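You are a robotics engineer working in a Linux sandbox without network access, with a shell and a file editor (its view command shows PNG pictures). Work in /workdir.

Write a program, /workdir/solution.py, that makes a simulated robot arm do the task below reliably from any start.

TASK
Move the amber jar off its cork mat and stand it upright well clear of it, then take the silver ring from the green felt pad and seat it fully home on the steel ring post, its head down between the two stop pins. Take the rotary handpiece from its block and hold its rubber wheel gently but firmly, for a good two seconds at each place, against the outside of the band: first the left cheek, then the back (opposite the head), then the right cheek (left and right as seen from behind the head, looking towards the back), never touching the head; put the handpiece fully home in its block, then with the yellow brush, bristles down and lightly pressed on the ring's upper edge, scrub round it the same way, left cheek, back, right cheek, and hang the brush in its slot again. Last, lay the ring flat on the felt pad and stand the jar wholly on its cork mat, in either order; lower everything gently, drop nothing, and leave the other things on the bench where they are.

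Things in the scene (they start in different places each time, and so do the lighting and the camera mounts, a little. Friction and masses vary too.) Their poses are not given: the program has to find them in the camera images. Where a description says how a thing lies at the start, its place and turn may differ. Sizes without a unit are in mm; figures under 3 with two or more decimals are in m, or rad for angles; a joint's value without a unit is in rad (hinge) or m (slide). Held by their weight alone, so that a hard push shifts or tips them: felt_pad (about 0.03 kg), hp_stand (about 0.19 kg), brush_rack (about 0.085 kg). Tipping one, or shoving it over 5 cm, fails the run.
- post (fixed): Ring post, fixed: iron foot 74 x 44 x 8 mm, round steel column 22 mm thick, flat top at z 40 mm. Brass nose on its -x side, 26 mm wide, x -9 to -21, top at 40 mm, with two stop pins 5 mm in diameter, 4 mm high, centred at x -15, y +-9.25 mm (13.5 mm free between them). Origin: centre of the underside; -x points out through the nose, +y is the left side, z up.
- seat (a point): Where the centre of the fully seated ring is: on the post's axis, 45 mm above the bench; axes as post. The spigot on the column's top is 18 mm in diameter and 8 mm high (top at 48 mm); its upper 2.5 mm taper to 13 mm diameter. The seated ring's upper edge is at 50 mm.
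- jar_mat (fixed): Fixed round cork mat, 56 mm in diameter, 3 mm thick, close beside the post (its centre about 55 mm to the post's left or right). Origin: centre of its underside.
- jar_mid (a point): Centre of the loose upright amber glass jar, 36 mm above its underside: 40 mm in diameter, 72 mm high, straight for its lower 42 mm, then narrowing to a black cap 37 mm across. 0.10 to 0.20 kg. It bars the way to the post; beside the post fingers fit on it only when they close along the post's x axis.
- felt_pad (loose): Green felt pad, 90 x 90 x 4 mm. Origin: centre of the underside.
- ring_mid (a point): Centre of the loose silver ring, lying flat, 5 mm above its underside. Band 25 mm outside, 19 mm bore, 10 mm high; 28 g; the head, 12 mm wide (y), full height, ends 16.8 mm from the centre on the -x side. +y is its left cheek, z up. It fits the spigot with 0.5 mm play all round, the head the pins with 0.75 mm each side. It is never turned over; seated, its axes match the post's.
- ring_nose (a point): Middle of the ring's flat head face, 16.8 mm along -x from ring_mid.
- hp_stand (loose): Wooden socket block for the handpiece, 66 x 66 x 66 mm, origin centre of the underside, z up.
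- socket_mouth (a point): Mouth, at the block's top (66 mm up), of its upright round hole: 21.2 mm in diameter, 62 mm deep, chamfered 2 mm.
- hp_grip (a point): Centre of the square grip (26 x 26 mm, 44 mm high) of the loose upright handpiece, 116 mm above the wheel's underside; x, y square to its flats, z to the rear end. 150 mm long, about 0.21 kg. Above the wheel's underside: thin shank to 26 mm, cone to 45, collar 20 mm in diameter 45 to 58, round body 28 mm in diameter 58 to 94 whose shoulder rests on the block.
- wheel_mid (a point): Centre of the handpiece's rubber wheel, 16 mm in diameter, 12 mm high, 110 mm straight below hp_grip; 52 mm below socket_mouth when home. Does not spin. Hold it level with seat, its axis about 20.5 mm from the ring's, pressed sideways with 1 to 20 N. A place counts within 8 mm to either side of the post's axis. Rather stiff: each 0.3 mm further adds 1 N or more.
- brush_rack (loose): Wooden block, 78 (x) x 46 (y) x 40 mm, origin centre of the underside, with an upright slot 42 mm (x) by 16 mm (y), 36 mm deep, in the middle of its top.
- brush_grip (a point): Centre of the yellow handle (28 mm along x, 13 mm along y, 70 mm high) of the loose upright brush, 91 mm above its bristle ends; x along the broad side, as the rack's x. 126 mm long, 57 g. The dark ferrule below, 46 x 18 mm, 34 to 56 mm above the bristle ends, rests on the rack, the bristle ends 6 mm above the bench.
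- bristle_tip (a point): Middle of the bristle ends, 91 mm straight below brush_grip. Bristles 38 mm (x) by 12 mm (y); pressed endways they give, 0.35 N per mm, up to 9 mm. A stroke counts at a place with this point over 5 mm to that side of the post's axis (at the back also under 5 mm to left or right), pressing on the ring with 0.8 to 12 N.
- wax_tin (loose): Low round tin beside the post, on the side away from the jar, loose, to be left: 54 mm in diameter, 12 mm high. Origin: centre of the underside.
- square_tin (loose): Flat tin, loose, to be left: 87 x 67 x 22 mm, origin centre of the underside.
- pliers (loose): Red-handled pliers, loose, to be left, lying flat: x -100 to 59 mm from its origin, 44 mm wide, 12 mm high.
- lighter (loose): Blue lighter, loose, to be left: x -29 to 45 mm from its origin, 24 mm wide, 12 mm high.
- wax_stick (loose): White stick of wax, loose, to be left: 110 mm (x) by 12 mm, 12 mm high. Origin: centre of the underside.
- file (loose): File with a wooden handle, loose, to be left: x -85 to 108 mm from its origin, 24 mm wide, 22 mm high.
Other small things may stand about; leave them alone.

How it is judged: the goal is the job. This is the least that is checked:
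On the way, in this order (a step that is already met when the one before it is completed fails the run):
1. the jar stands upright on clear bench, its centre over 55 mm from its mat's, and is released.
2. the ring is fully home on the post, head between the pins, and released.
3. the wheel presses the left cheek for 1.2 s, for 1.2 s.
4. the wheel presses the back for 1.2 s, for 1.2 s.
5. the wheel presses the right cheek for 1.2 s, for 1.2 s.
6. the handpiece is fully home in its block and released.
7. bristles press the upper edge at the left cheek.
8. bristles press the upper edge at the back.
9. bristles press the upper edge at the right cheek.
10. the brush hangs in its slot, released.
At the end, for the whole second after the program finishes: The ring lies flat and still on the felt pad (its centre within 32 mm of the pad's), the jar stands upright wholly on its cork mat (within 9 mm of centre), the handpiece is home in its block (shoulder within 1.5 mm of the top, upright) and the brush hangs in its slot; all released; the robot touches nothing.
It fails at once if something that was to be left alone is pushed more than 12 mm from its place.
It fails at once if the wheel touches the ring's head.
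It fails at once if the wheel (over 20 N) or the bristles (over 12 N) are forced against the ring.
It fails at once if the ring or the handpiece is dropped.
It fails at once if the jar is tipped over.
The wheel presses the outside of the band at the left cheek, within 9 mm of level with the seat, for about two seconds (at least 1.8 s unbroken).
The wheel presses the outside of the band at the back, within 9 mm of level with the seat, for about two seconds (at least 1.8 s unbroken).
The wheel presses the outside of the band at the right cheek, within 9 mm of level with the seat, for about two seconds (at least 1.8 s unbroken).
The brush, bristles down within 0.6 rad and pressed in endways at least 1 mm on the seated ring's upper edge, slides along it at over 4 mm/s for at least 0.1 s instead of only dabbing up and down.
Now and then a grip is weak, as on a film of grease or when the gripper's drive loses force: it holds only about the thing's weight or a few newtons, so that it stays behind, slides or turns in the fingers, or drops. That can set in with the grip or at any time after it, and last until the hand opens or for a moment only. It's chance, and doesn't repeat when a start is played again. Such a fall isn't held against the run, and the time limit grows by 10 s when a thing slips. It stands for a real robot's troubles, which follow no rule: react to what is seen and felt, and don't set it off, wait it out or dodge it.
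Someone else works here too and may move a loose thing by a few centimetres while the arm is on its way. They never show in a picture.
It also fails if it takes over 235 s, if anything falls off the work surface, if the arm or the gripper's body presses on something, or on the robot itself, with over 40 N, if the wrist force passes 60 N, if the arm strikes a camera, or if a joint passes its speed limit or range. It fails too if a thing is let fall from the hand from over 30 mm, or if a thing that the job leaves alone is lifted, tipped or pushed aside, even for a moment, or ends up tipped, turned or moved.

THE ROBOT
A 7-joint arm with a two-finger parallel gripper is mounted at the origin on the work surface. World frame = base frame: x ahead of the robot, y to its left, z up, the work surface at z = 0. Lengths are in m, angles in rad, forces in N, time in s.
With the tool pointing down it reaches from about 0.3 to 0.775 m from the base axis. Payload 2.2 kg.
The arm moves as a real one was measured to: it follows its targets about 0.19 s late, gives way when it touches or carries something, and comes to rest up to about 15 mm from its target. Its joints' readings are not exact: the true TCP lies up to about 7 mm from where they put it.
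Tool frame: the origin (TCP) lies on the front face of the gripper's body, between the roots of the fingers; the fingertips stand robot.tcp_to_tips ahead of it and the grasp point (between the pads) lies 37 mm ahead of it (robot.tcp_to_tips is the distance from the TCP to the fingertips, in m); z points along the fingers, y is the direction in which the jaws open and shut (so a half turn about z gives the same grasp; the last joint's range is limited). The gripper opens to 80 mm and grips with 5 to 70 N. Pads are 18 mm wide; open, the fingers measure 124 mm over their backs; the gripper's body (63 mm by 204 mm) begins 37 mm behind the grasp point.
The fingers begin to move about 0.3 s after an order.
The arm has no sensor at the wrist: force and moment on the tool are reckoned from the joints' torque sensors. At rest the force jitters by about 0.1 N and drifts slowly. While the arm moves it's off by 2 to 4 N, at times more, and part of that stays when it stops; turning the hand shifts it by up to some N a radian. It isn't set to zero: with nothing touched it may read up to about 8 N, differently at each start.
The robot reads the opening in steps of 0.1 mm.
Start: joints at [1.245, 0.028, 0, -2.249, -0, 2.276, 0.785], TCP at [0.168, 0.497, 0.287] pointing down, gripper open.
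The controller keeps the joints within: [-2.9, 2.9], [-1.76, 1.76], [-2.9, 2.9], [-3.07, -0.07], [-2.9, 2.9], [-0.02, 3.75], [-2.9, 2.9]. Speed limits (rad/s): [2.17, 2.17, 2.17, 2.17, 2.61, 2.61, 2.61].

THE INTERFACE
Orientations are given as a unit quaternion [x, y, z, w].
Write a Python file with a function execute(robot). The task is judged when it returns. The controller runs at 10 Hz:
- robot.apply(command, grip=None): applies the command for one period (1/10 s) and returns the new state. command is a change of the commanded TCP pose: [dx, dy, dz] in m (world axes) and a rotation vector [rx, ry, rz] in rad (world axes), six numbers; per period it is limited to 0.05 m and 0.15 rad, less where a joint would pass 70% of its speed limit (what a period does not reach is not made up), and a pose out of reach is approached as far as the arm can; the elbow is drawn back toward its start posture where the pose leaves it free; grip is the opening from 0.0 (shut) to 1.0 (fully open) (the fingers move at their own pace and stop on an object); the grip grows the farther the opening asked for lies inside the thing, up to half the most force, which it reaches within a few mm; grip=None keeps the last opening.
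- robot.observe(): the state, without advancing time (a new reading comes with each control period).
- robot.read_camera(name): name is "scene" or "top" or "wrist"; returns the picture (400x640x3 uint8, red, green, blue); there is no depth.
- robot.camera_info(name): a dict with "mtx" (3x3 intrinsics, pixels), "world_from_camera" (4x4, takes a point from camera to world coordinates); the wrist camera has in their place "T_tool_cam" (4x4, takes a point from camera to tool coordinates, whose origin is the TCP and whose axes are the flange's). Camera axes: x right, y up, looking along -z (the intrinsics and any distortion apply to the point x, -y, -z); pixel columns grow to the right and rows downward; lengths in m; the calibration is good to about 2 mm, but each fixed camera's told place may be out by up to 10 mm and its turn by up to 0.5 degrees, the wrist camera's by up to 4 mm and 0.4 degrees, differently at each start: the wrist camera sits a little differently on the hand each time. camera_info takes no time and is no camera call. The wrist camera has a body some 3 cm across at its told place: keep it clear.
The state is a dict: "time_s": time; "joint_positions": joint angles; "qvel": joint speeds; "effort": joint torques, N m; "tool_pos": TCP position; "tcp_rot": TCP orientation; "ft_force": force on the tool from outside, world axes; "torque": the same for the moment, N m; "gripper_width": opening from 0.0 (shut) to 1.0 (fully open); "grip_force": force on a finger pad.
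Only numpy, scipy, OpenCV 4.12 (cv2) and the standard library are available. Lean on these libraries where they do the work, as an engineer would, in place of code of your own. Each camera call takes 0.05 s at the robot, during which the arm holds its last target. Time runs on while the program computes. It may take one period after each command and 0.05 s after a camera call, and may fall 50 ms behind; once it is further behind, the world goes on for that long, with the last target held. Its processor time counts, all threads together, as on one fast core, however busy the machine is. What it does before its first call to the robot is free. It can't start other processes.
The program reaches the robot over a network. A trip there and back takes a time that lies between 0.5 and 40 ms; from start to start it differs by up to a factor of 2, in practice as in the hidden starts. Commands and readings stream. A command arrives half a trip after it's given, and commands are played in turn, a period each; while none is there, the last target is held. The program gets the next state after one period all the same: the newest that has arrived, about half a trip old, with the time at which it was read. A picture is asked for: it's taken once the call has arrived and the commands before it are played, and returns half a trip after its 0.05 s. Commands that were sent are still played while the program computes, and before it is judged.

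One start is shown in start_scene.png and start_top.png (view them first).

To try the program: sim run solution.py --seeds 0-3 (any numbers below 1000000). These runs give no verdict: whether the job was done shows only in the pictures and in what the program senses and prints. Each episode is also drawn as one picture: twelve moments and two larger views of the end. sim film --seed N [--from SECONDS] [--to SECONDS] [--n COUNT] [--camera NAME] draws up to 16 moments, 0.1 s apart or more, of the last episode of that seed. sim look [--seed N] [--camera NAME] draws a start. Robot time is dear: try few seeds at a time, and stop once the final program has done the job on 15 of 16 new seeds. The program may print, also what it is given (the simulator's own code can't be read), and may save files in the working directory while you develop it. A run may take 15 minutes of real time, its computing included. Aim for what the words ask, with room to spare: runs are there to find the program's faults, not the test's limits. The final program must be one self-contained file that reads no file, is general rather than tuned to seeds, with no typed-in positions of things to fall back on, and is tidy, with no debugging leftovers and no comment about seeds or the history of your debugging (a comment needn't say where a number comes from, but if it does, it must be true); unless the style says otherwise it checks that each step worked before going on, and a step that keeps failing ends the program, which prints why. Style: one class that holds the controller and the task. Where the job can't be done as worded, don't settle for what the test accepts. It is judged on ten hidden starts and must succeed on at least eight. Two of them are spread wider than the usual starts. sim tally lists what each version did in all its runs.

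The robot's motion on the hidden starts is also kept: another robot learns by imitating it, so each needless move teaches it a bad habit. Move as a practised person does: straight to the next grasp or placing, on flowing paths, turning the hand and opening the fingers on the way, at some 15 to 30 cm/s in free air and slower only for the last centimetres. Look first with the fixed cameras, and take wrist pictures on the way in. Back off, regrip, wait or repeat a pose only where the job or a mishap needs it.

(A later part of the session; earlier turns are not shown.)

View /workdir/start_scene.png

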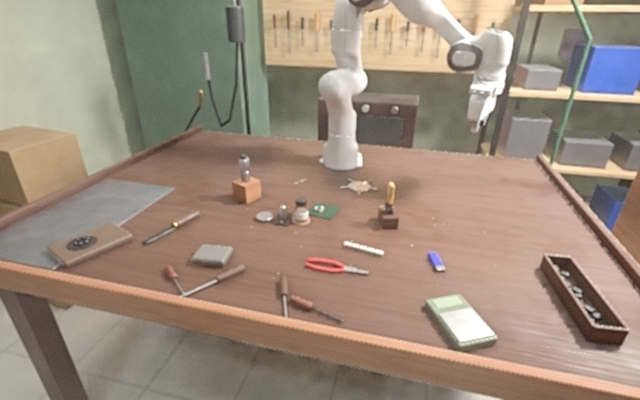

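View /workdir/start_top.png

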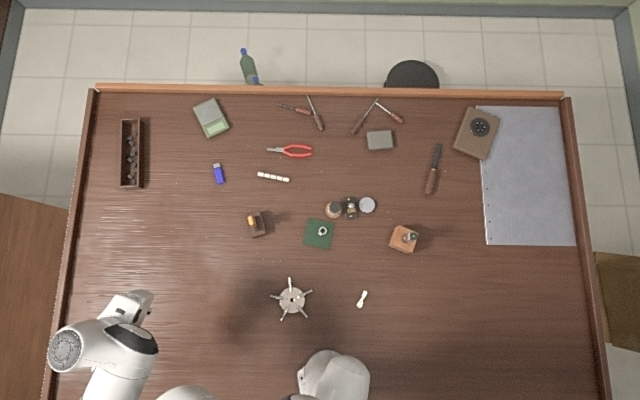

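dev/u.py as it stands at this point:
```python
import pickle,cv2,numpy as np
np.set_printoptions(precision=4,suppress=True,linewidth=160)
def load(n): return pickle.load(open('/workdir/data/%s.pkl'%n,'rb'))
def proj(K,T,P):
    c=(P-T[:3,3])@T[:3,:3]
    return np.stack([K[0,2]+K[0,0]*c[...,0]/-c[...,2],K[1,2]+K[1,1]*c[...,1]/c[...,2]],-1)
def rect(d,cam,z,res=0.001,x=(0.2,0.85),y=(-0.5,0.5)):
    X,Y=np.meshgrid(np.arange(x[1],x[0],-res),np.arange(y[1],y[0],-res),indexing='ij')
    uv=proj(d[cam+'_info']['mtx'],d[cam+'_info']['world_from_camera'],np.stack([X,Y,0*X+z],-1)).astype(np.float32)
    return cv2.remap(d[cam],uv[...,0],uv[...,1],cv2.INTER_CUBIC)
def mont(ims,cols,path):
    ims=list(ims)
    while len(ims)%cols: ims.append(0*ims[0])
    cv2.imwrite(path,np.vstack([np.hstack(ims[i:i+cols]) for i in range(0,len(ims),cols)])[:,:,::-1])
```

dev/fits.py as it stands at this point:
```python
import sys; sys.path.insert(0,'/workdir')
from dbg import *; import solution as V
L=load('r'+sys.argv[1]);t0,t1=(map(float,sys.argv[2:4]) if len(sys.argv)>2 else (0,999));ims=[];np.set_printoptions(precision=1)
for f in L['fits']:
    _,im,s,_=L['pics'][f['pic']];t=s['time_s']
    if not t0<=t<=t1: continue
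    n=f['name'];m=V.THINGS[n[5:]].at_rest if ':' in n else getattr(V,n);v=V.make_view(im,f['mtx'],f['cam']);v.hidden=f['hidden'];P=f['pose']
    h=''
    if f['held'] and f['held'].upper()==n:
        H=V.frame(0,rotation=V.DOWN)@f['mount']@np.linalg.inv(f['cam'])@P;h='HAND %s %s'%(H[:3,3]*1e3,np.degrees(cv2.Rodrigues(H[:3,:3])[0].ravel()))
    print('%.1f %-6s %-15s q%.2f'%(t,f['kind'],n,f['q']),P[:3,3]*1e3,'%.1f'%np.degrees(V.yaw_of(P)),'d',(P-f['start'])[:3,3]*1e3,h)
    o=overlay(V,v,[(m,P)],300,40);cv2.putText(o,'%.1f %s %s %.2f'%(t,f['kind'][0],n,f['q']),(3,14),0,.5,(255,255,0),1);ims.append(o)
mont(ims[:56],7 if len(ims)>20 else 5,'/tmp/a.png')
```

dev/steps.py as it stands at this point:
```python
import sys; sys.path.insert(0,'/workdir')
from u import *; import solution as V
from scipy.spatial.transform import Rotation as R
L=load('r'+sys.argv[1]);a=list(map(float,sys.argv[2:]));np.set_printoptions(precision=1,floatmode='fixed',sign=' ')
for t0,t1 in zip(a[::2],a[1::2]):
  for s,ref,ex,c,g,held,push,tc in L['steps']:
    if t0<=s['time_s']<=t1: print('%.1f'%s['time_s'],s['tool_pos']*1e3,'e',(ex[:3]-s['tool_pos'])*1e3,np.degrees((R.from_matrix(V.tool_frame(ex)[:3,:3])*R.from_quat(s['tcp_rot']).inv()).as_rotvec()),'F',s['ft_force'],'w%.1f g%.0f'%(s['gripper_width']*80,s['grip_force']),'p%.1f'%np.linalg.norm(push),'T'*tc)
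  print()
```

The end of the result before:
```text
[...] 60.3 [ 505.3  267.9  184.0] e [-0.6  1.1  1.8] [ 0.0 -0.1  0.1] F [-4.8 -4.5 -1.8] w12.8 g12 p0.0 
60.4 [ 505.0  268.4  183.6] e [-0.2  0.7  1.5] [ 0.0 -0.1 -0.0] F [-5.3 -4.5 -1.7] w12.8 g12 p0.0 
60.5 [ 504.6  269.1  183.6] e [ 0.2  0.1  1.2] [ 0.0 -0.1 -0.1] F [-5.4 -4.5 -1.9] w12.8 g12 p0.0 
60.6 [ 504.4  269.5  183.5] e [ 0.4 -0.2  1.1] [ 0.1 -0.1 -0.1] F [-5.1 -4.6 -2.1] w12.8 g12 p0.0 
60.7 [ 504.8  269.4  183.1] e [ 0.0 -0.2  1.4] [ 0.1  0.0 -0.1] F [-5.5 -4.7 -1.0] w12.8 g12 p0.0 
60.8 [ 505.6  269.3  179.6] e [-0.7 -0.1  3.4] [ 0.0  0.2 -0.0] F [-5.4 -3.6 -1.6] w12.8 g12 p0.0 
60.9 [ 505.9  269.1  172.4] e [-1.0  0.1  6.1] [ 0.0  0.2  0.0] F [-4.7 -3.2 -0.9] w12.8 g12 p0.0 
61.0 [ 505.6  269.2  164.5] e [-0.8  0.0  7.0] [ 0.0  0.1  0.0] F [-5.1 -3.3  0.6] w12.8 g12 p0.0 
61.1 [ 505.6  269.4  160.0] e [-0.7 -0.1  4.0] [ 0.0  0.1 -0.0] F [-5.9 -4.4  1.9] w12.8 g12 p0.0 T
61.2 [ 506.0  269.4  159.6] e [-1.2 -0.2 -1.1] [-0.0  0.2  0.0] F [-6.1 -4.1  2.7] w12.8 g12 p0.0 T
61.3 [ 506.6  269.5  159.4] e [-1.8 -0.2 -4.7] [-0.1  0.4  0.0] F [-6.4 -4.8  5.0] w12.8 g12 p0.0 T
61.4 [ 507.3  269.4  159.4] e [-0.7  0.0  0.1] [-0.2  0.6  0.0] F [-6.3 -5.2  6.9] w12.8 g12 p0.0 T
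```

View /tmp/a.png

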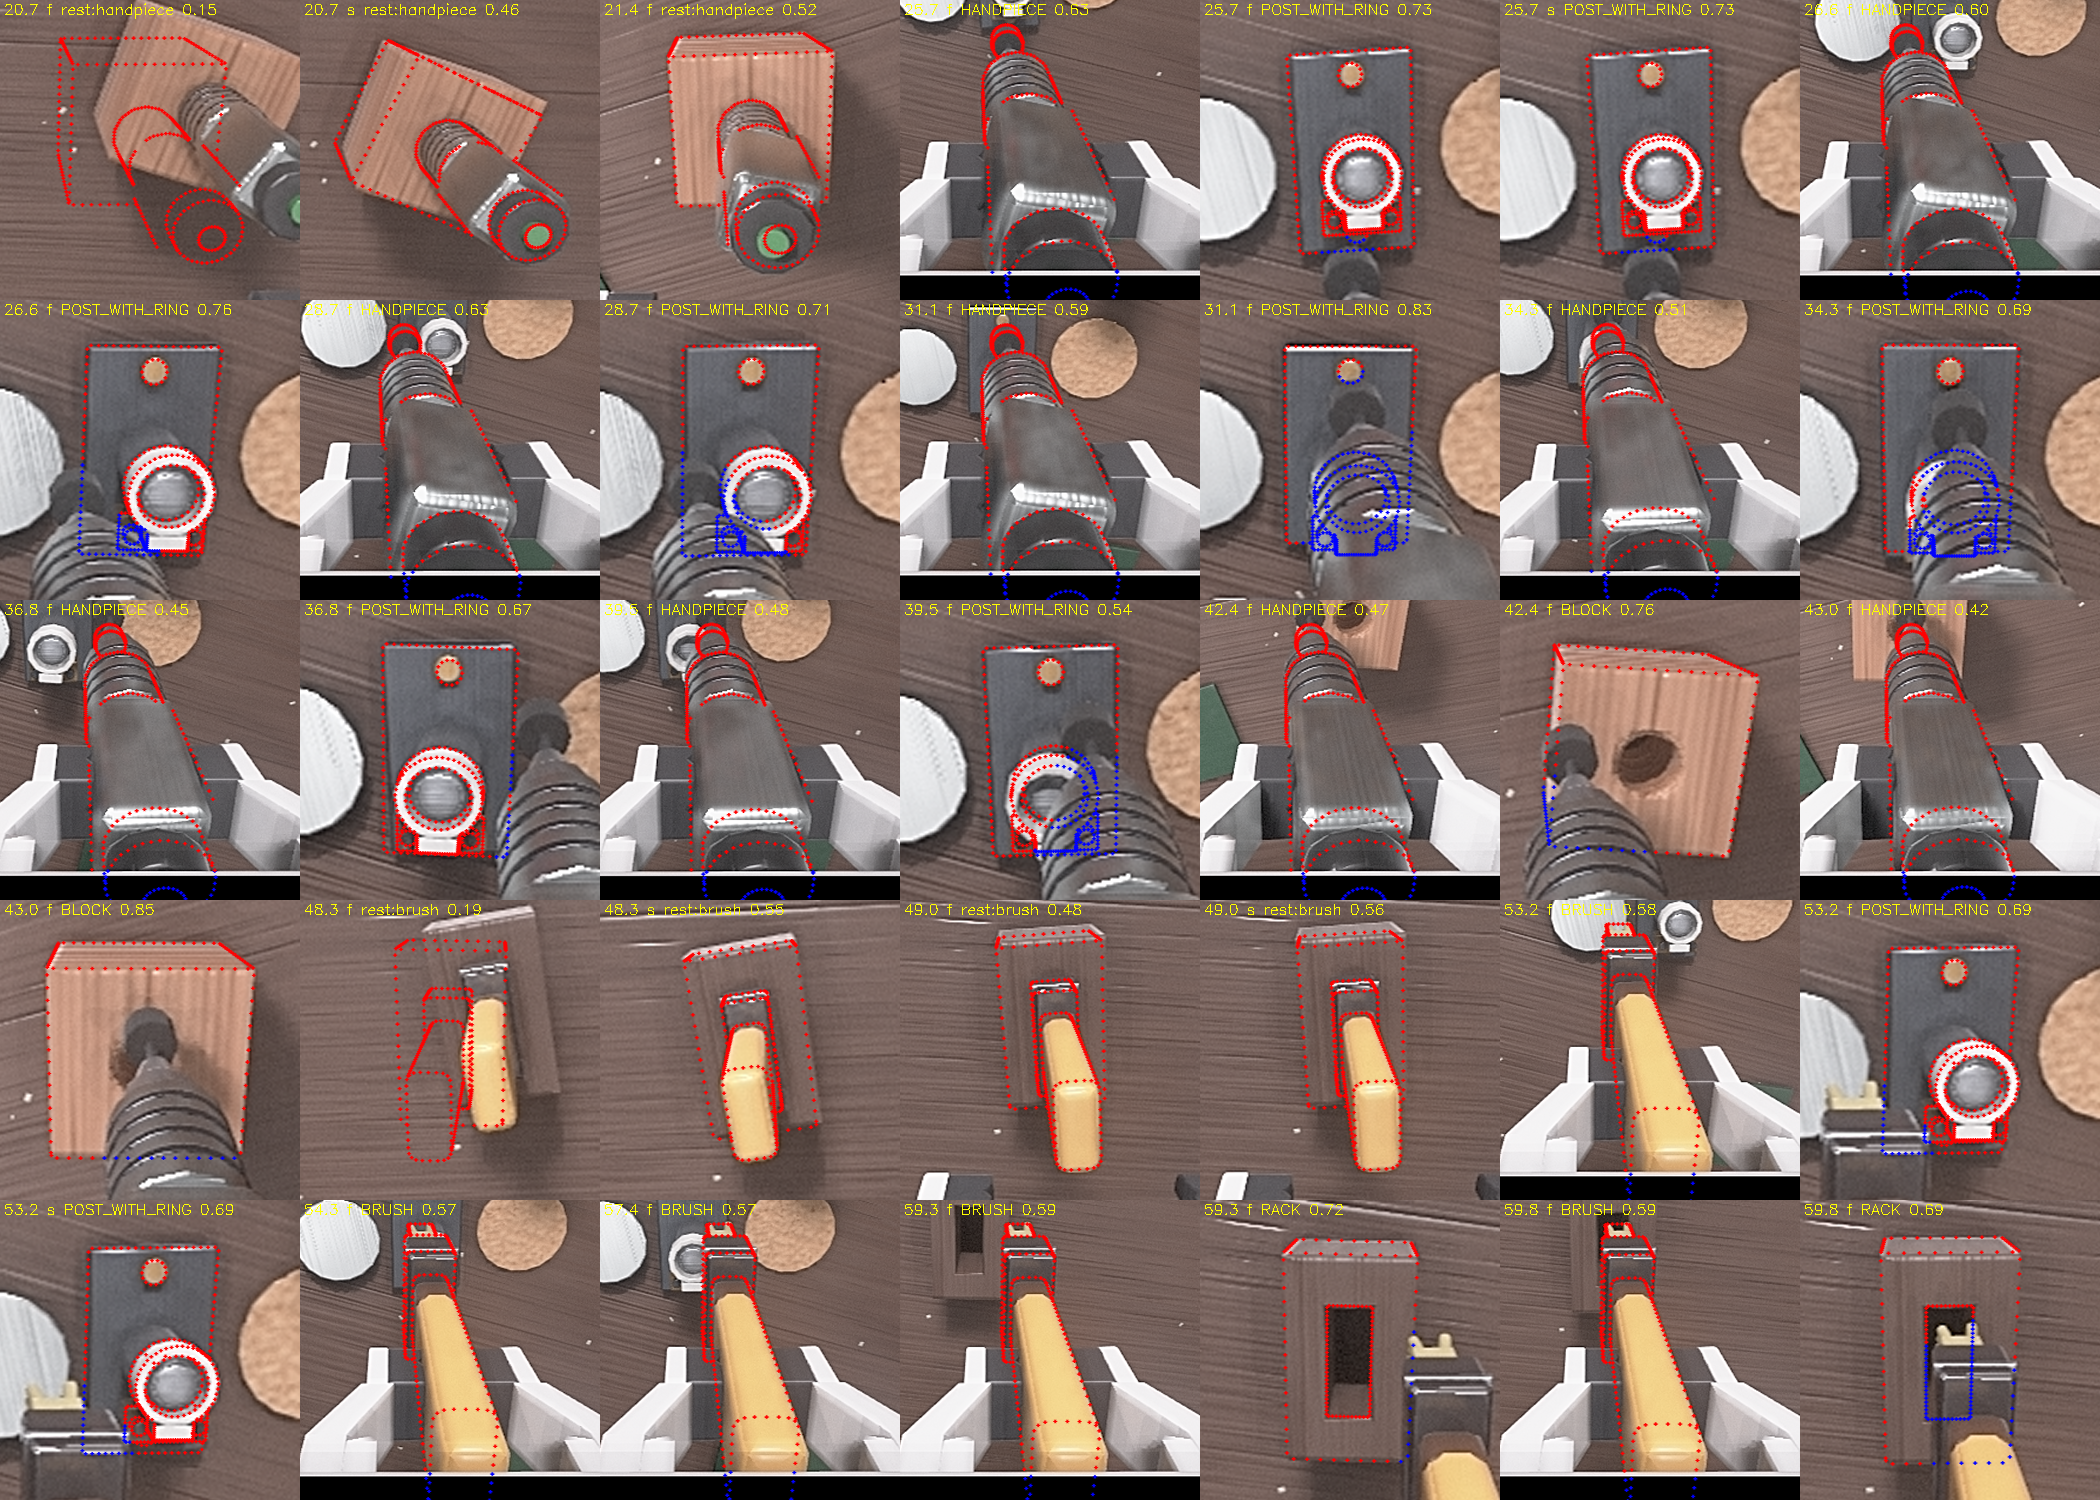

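```bash
cd /workdir/dev; cat > grip.py <<'E'
import sys
from u import *
for r in sys.argv[1:]:
    S=load('r'+r)['steps'];last=None;o=''
    for s,ref,ex,c,g,held,push,tc in S:
        k=(held,round(s['grip_force']/3),round(s['gripper_width']*80))
        if held and k!=last: o+=' | %.1f %s g%.1f w%.1f'%(s['time_s'],held[:4],s['grip_force'],s['gripper_width']*80)
        last=k
    print(r,o)
E
python3 grip.py 1 2 3 4; for s in 2 3 4; do python3 fits.py $s 45 99 | grep -iv 'post'; done; python3 steps.py 4 63.5 65 ; python3 steps.py 3 58.5 60 71.5 75; python3 - <<'E'
from u import *
ims=[]
for r in (1,2,3,4):
    L=load('r%d'%r);F=[f for f in L['fits'] if f['name']=='BRUSH']
    for f in (F[0],F[2],F[-1]): ims.append(cv2.resize(L['pics'][f['pic']][1][130:400,280:450],None,fx=2.9,fy=2.9,interpolation=cv2.INTER_CUBIC))
mont([ims[i] for i in (0,3,6,9,2,5,8,11)],4,'/tmp/b.png')
E
```

View /tmp/b.png

```text
1  | 6.6 jar g35.0 w38.7 | 14.9 ring g35.0 w23.1 | 23.6 hand g32.6 w28.9 | 31.9 hand g32.8 w27.9 | 32.0 hand g33.7 w26.8 | 32.1 hand g33.9 w26.4 | 32.6 hand g34.5 w25.7 | 51.3 brus g34.7 w12.8 | 53.7 brus g15.6 w12.8 | 53.8 brus g11.9 w12.8 | 66.3 ring g35.0 w23.3 | 74.5 jar g35.0 w38.7
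2  | 6.7 jar g35.0 w38.7 | 14.0 ring g35.0 w23.3 | 23.5 hand g34.9 w25.6 | 52.1 brus g35.0 w12.7
3  | 6.2 jar g35.0 w38.7 | 13.6 ring g35.0 w23.3 | 22.4 hand g33.5 w26.3 | 31.1 hand g34.7 w25.7 | 49.2 brus g34.9 w12.7 | 64.8 ring g35.0 w23.3 | 73.3 jar g19.6 w38.9 | 73.5 jar g8.3 w39.1 | 73.7 jar g8.4 w36.5 | 74.4 jar g34.7 w35.9 | 74.7 jar g34.4 w35.9
4  | 6.9 jar g35.0 w38.8 | 14.1 ring g35.0 w23.1 | 14.9 ring g3.8 w23.8 | 15.0 ring g35.0 w23.0 | 23.5 hand g34.9 w25.6 | 51.4 brus g3.4 w12.9 | 51.8 brus g35.0 w12.7 | 70.2 ring g35.0 w23.3 | 78.3 jar g35.0 w38.7
48.4 fit    rest:brush      q0.30 [ 511.9 -261.8    7.4] 8.2 d [-0.1  2.2  1.4] 
48.4 search rest:brush      q0.59 [ 510.  -283.4   -0.4] 11.9 d [ -2.  -19.4  -6.4] 
49.2 fit    rest:brush      q0.43 [ 511.2 -280.5    5.9] 16.7 d [1.3 2.9 6.4] 
49.2 search rest:brush      q0.52 [ 507.3 -279.8   -2.1] 11.8 d [-2.7  3.5 -1.7] 
54.1 fit    BRUSH           q0.66 [607.  -40.3  86.7] -12.4 d [ 2.5 -1.6  2. ] HAND [   1.4   -1.  -134.9] [-0.1  0.6 -0. ]
55.4 fit    BRUSH           q0.65 [619.5 -14.2  48.3] -15.3 d [ 1.3 -0.3  0.1] HAND [   2.8   -1.  -134.7] [-0.1  0.  -0.1]
58.3 fit    BRUSH           q0.62 [612.9 -35.8  47. ] -15.0 d [-0.7  0.1 -0.2] HAND [   2.1   -1.1 -135. ] [-0.2  0.4 -0.1]
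60.2 fit    BRUSH           q0.64 [ 511.4 -265.7   82. ] 10.1 d [-0.2  0.3  1. ] HAND [   1.9   -0.8 -134. ] [ 0.   0.2 -0.1]
60.2 fit    RACK            q0.65 [ 512.  -281.2   -8.1] 12.1 d [ 4.7 -1.4  0. ] 
61.1 fit    BRUSH           q0.67 [ 510.7 -280.6   41.7] 12.3 d [-0.4  0.2  0.4] HAND [   1.6   -0.5 -133.5] [ 0.2  0.4 -0.1]
61.1 fit    RACK            q0.64 [ 512.  -278.5   -1.5] 11.9 d [0.  2.7 6.6] 
45.8 fit    rest:brush      q0.39 [477.6 267.   -0.3] 1.9 d [ 1.6  3.  -6.3] 
45.8 search rest:brush      q0.60 [480.4 267.6   5.9] 8.2 d [ 4.4  3.6 -0.1] 
46.6 fit    rest:brush      q0.56 [480.5 268.4   6.5] 11.3 d [0.1 0.8 0.6] 
50.9 fit    BRUSH           q0.61 [510.1  42.3  85.1] 6.3 d [-3.2 -0.6 -0.9] HAND [  -3.    -0.2 -134.7] [-0.2  0.5 -0. ]
52.2 fit    BRUSH           q0.65 [520.1  15.1  46.2] 5.2 d [-0.4  0.3 -0.2] HAND [  -3.4    0.1 -134.9] [-0.   0.6 -0. ]
55.4 fit    BRUSH           q0.66 [524.3  -6.   45.7] 4.9 d [ 0.4 -0.1  0.1] HAND [  -3.    -0.  -134.8] [-0.   0.2 -0. ]
57.2 fit    BRUSH           q0.65 [481.7 238.4  73.4] 10.8 d [-0.6  0.2  1.5] HAND [  -3.6    0.3 -133.2] [ 0.3  0.2 -0.1]
57.2 fit    RACK            q0.75 [481.1 268.1   5.3] 10.6 d [ 0.6 -0.3  4.9] 
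57.9 fit    BRUSH           q0.69 [479.9 270.3  56.9] 10.7 d [1.2 0.5 1. ] HAND [  -2.3    0.6 -132.3] [ 0.5 -0.6 -0.2]
57.9 fit    RACK            q0.61 [481.9 268.    6. ] 10.7 d [ 0.8 -0.1  0.6] 
66.1 fit    RING            q0.69 [441.1  96.3  68.7] 3.4 d [-0.4 -0.6  0.6] HAND [ -0.7  -0.6 -47.7] [-0.3  1.  -0.4]
66.1 fit    PAD             q0.93 [422.6 111.6   3.4] -12.3 d [ 0.  -1.4  0.8] 
70.6 fit    JAR             q0.63 [ 620.3 -107.7    3.4] 90.7 d [3.6 0.  0.5] 
70.6 search JAR             q0.62 [ 620.4 -108.6    2.2] 92.5 d [ 3.7 -0.9 -0.6] 
71.2 fit    JAR             q0.63 [ 618.3 -107.8    1.8] 86.1 d [-2.  -0.1 -1.5] 
74.3 fit    JAR             q0.60 [570.4 -71.   18.3] 93.9 d [-0.1  3.7 -2.2] HAND [  2.7  -0.2 -80.4] [-0.2 -1.6  0. ]
74.3 fit    MAT             q0.92 [530.1 -54.6   1.1] -5.5 d [-0.8  0.1 -0.2] 
74.3 search MAT             q0.93 [530.1 -54.7   1.1] -7.0 d [-0.8  0.1 -0.3] 
76.3 fit    JAR             q0.17 [541.4 -58.1  20.5] 82.8 d [-1.9 -0.9 -0.6] 
76.3 search JAR             q0.63 [537.9 -65.4   6.2] 90.7 d [ -5.5  -8.1 -14.9] 
76.3 fit    MAT             q0.95 [531.7 -55.    1.3] -3.6 d [ 1.6 -0.4  0.2] 
48.3 fit    rest:brush      q0.26 [ 335.  -334.3    3. ] -0.2 d [-1.   1.7 -3. ] 
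48.3 search rest:brush      q0.61 [ 348.5 -351.9   -3.2] 26.5 d [ 12.5 -15.9  -9.2] 
49.1 fit    rest:brush      q0.41 [ 350.1 -348.6    1.2] 28.6 d [1.6 3.2 4.4] 
49.1 search rest:brush      q0.57 [ 349.7 -345.     2.5] 26.4 d [1.2 6.9 5.7] 
53.7 fit    BRUSH           q0.66 [633.9 -83.9  87. ] -14.4 d [-1.5  0.5  0. ] HAND [  -2.7    0.1 -134.5] [ 0.1  1.9 -0. ]
55.3 fit    BRUSH           q0.62 [661.2 -70.9  51. ] -16.3 d [-0.2  0.2  0.1] HAND [  -2.9    0.2 -134.4] [0.3 2.  0.1]
58.8 fit    BRUSH           q0.61 [658.3 -93.3  50.8] -16.3 d [ 0.3 -0.1  0.2] HAND [  -2.6    0.3 -134.1] [0.3 1.8 0.1]
61.0 fit    BRUSH           q0.57 [ 366.4 -326.    70. ] 23.1 d [-0.8 -0.1 -1.4] HAND [  -3.4    0.5 -135.5] [0.3 2.1 0.2]
61.0 fit    RACK            q0.62 [ 351.1 -349.1   -3.2] 27.1 d [ 1.5 -4.1  0.3] 
62.4 fit    BRUSH           q0.60 [ 349.1 -348.9   43.9] 27.2 d [-0.3 -0.1 -0.9] HAND [  -3.6    0.5 -136.4] [0.4 2.1 0.2]
62.4 fit    RACK            q0.42 [ 350.4 -351.5   -5.6] 33.1 d [-0.8 -2.4 -2.4] 
62.4 search RACK            q0.53 [ 350.3 -346.4    1.6] 27.2 d [-0.8  2.7  4.9] 
71.6 fit    RING            q0.72 [ 513.6 -114.4   67.7] -16.4 d [-0.8 -0.1  0.2] HAND [ -0.4  -0.3 -47.9] [-0.1  0.7 -0.5]
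71.6 fit    PAD             q0.71 [ 483.3 -119.5    2.7] 7.9 d [-2.  -2.2 -0.5] 
75.7 fit    JAR             q0.67 [ 639.3 -231.7    2.5] 76.1 d [ 2.8 -0.2  0.6] 
75.7 search JAR             q0.67 [ 639.3 -231.7    2.4] 75.9 d [ 2.8 -0.2  0.6] 
76.3 fit    JAR             q0.68 [ 638.1 -231.4    1.7] 74.9 d [-1.3  0.3 -0.7] 
79.3 fit    JAR             q0.53 [ 647.5 -171.9   21.5] 74.4 d [-0.   0.2  0.7] HAND [ -0.1   0.1 -76.9] [-0.1  1.2 -0. ]
79.3 fit    MAT             q0.89 [ 648.  -137.8    1.7] 0.1 d [-1.2  2.4  0.4] 
79.3 search MAT             q0.90 [ 648.  -137.8    1.7] 1.0 d [-1.2  2.4  0.4] 
81.8 fit    JAR             q0.65 [ 650.2 -140.7    6. ] 72.7 d [ 1.  -0.8  0.7] 
81.8 fit    MAT             q0.86 [ 649.3 -140.1    2.4] 0.4 d [ 1.2 -2.3  0.7] 
63.5 [ 353.3 -344.6  181.6] e [ 0.5 -0.6  1.4] [-0.1 -0.1  0.0] F [-5.1  0.6 -1.0] w12.7 g35 p0.0 
63.6 [ 353.3 -344.6  181.6] e [ 0.5 -0.6  1.4] [-0.1 -0.1  0.0] F [-4.9  0.5 -1.0] w12.7 g35 p0.0 
63.7 [ 353.3 -344.6  181.7] e [ 0.4 -0.6  1.3] [-0.1 -0.1  0.0] F [-5.0  0.5 -1.1] w12.7 g35 p0.0 
63.8 [ 353.4 -344.6  181.8] e [ 0.4 -0.6  1.2] [-0.1 -0.1  0.0] F [-4.9  0.4 -1.1] w12.7 g35 p0.0 
63.9 [ 353.4 -344.7  181.5] e [ 0.4 -0.5  1.6] [-0.1 -0.1  0.0] F [-4.8  0.4 -0.0] w12.7 g35 p0.0 
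64.0 [ 353.9 -345.4  177.8] e [-0.1  0.2  3.7] [ 0.1  0.1  0.0] F [-4.7  0.3  0.3] w12.7 g35 p0.0 
64.1 [ 354.0 -345.7  170.1] e [-0.3  0.5  6.9] [ 0.1  0.1  0.0] F [-4.6  1.4 -0.8] w12.7 g35 p0.0 
64.2 [ 353.7 -345.4  161.3] e [ 0.0  0.3  8.7] [ 0.1 -0.1  0.0] F [-3.9  0.8 -1.5] w12.7 g35 p0.0 
64.3 [ 353.3 -344.9  154.6] e [ 0.5 -0.3  7.9] [-0.1 -0.2 -0.0] F [-3.7  1.2 -1.5] w12.7 g35 p0.0 T
64.4 [ 353.3 -344.8  151.5] e [ 0.5 -0.3  5.5] [-0.1 -0.2 -0.0] F [-3.7  1.3 -1.1] w12.7 g35 p0.0 T
64.5 [ 353.6 -345.2  149.6] e [ 0.2  0.0  3.6] [ 0.0 -0.1  0.0] F [-6.2  4.1 12.3] w12.7 g35 p0.0 T
64.6 [ 353.9 -345.8  149.7] e [-0.2  0.6  0.8] [ 0.2  0.1  0.0] F [-3.9  3.1  1.8] w12.7 g35 p0.0 T
64.7 [ 354.0 -345.9  149.6] e [-0.2  0.7 -1.5] [ 0.2  0.1  0.0] F [-5.1  3.5  4.4] w12.7 g35 p0.0 T
64.8 [ 353.9 -345.9  149.6] e [-0.2  0.7 -3.6] [ 0.2  0.1  0.1] F [-5.6  4.0  6.7] w12.7 g35 p0.0 T
64.9 [ 354.1 -346.1  149.5] e [-0.2  0.2  0.0] [ 0.2  0.2  0.1] F [-6.0  4.2  9.1] w12.7 g35 p0.0 T

58.6 [ 484.3  268.7  182.0] e [ 0.0 -0.8  1.6] [ 0.2 -0.1 -0.0] F [ 2.3 -1.3  0.3] w12.7 g35 p0.0 
58.7 [ 484.2  268.2  181.9] e [ 0.1 -0.3  1.4] [ 0.2 -0.1 -0.1] F [ 1.5 -1.2 -0.1] w12.7 g35 p0.0 
58.8 [ 484.4  267.4  182.3] e [-0.1  0.5  1.0] [ 0.3 -0.1 -0.1] F [ 1.1 -1.1 -0.4] w12.7 g35 p0.0 
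58.9 [ 484.5  267.0  182.8] e [-0.2  0.9  0.5] [ 0.2 -0.0 -0.1] F [ 1.4 -0.5 -0.8] w12.7 g35 p0.0 
59.0 [ 484.4  267.2  182.3] e [-0.1  0.7  1.0] [ 0.1  0.1 -0.1] F [ 1.2 -0.6  0.4] w12.7 g35 p0.0 
59.1 [ 483.9  267.5  178.3] e [ 0.4  0.4  3.5] [-0.0  0.2 -0.1] F [ 2.0 -1.4  0.9] w12.7 g35 p0.0 
59.2 [ 483.4  267.6  170.7] e [ 0.9  0.3  6.6] [-0.0  0.2 -0.1] F [ 2.4 -1.1  0.6] w12.7 g35 p0.0 
59.3 [ 483.5  267.8  164.1] e [ 0.8  0.0  6.2] [-0.1  0.2 -0.1] F [-4.3 -3.5 25.3] w12.7 g35 p0.0 
59.4 [ 484.3  268.8  164.8] e [-0.0 -0.9 -2.0] [-0.2  0.5 -0.2] F [ 0.0 -2.2  5.9] w12.7 g35 p0.0 T
59.5 [ 484.3  268.8  164.7] e [-0.0 -0.9 -7.5] [-0.1  0.5 -0.2] F [-0.9 -2.5  8.2] w12.7 g35 p0.0 T
59.6 [ 484.4  269.0  164.5] e [ -0.1  -1.1 -11.0] [-0.1  0.6 -0.2] F [-1.6 -3.1 13.2] w12.7 g35 p0.0 T
59.7 [ 484.9  269.4  164.4] e [ -0.6  -1.5 -13.7] [-0.2  0.7 -0.1] F [-1.5 -2.6 14.9] w12.7 g35 p0.0 T
59.8 [ 485.4  269.7  164.4] e [-0.5 -0.3  0.1] [-0.3  0.9 -0.1] F [-2.4 -2.6 16.6] w12.7 g35 p0.0 T
59.9 [ 485.8  269.9  165.1] e [-1.0 -0.5 -0.7] [-0.3  0.8 -0.0] F [ 1.5 -1.6  2.4] w12.7 g35 p0.0 T
60.0 [ 486.6  270.1  166.7] e [-1.8 -0.7 -2.3] [-0.0  0.4  0.1] F [ 1.8 -1.3  3.2] w12.7 g35 p0.0 T

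71.5 [ 620.4 -107.7  139.3] e [-0.5  0.0  1.2] [-0.0 -0.0  0.1] F [ 0.9  0.1  1.7] w61.9 g0 p0.0 
71.7 [ 619.6 -107.5  132.5] e [-0.2 -0.2  4.2] [-0.0  0.0  0.0] F [ 0.8  0.9  1.9] w61.9 g0 p0.0 
71.8 [ 618.5 -107.2  123.3] e [ 0.3 -0.5  7.6] [-0.1 -0.1  0.0] F [ 0.7  0.6  1.3] w61.9 g0 p0.0 
71.8 [ 617.5 -107.0  113.5] e [ 1.0 -0.8  9.7] [-0.1 -0.1  0.0] F [ 0.5  0.4  0.4] w61.9 g0 p0.0 
72.0 [ 616.6 -106.8  104.5] e [ 1.7 -1.0  9.9] [-0.1 -0.1  0.0] F [ 0.6  0.3  2.0] w61.9 g0 p0.0 
72.0 [ 616.1 -106.6   96.8] e [ 2.2 -1.1  8.4] [-0.1 -0.1  0.0] F [ 0.4  0.2  2.0] w61.9 g0 p0.0 
72.2 [ 616.5 -106.7   90.6] e [ 1.8 -1.1  5.9] [-0.1 -0.1  0.0] F [ 0.6 -0.9  1.9] w61.9 g0 p0.0 
72.2 [ 617.3 -106.8   86.1] e [ 1.0 -1.0  3.3] [-0.1 -0.1  0.0] F [ 0.7  0.5  1.2] w61.9 g0 p0.0 
72.3 [ 618.0 -106.9   83.4] e [ 0.3 -0.9  1.4] [-0.1 -0.1  0.0] F [ 0.8  0.4  1.6] w61.9 g0 p0.0 
72.5 [ 618.3 -107.0   81.7] e [ 0.0 -0.8  0.8] [-0.1 -0.1  0.0] F [ 0.4  0.4  2.2] w61.9 g0 p0.0 
72.5 [ 618.2 -106.9   80.5] e [ 0.1 -0.8  1.0] [-0.1 -0.0  0.0] F [ 0.4  0.8  2.1] w61.9 g0 p0.0 
72.7 [ 618.1 -106.9   80.0] e [ 0.1 -0.8  1.1] [-0.1 -0.1  0.0] F [ 0.3  0.5  1.9] w61.9 g0 p0.0 T
72.8 [ 618.2 -106.9   80.1] e [ 0.1 -0.8  0.9] [-0.1 -0.0  0.0] F [ 0.0  0.6  2.3] w61.9 g0 p0.0 T
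72.8 [ 618.2 -106.9   80.1] e [ 0.1 -0.8  0.8] [-0.1 -0.0  0.0] F [ 0.1  0.5  2.4] w61.9 g0 p0.0 T
73.0 [ 618.2 -106.9   80.1] e [ 0.1 -0.8  0.8] [-0.1 -0.0  0.0] F [-0.1  0.5  2.3] w58.0 g0 p0.0 T
73.0 [ 618.2 -106.9   80.1] e [ 0.1 -0.8  0.8] [-0.1 -0.0  0.0] F [ 0.1  0.4  2.2] w48.9 g0 p0.0 T
73.2 [ 618.2 -106.9   80.1] e [ 0.1 -0.8  0.8] [-0.1 -0.0  0.0] F [ 0.7  0.4  2.6] w39.1 g17 p0.0 T
73.2 [ 618.3 -106.9   80.1] e [ 0.0 -0.8  0.7] [-0.1 -0.0  0.0] F [ 0.0  0.5  1.2] w38.7 g35 p0.0 T
73.3 [ 618.3 -106.9   80.1] e [ 0.0 -0.0  0.0] [-0.1 -0.0  0.0] F [-0.1  0.4  1.8] w38.9 g20 p0.0 
73.5 [ 618.6 -107.0   81.0] e [-0.4  0.0 -0.9] [-0.1  0.1  0.0] F [-0.2 -0.1  0.1] w39.1 g8 p0.0 
73.5 [ 619.3 -106.9   84.9] e [-1.0 -0.0 -3.3] [-0.1  0.1 -0.0] F [ 0.7 -0.3 -0.4] w38.9 g8 p0.0 
73.7 [ 620.2 -106.9   91.9] e [-1.9 -0.1 -6.1] [-0.1  0.1 -0.0] F [-0.5  0.4  4.8] w36.5 g8 p0.0 
73.8 [ 620.2 -106.4   98.7] e [-2.0 -0.5 -7.1] [-0.0  0.3 -0.1] F [ 1.4  0.3 -0.4] w36.2 g8 p0.0 
73.8 [ 615.1 -103.6  100.0] e [ 1.7 -2.5 -3.6] [-0.1  0.1 -0.2] F [ 2.7  0.8  0.4] w36.2 g8 p0.0 
74.0 [607.4 -98.5  99.2] e [ 4.8 -4.8 -0.5] [-0.1  0.1 -0.1] F [ 3.0 -0.6  0.7] w36.2 g8 p0.0 
74.0 [597.8 -91.7  99.0] e [ 6.3 -6.7  0.9] [-0.1  0.1 -0.1] F [ 1.6  0.0 -1.1] w36.2 g8 p0.0 
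74.2 [586.4 -83.8  99.0] e [ 6.7 -7.8  1.4] [-0.1  0.1 -0.1] F [ 1.7  0.5 -0.7] w36.2 g8 p0.0 
74.2 [573.6 -75.6  99.0] e [ 6.5 -8.1  1.6] [-0.1 -0.1 -0.1] F [ 2.7 -0.4 -0.5] w36.2 g8 p0.0 
74.4 [555.5 -64.3 101.6] e [ 1.3 -5.3 -0.9] [ 0.0  0.5 -0.2] F [ 2.6 -0.1  0.0] w35.9 g35 p0.0 
74.5 [547.0 -60.9 102.1] e [ 1.5 -3.6 -1.5] [-0.0  0.3 -0.2] F [ 1.6  0.5  2.8] w35.9 g35 p0.0 
74.6 [542.6 -60.0 101.8] e [-1.7 -0.3 -2.5] [ 0.0  0.7 -0.1] F [ 3.7 -0.6  6.6] w35.9 g35 p0.0 
74.7 [542.2 -60.0 101.7] e [-6.6  1.8 -5.6] [ 0.1  1.0 -0.1] F [ 2.1 -0.7 10.8] w35.9 g34 p0.0 T
74.8 [541.8 -59.9 101.5] e [-8.9  2.2 -8.6] [ 0.1  1.1 -0.1] F [ 2.6 -0.8 14.3] w35.9 g34 p0.0 T
74.9 [541.4 -59.5 101.5] e [-9.6  2.0  0.1] [ 0.1  1.3 -0.1] F [ 2.5 -0.8 15.9] w35.9 g34 p0.0 T
```

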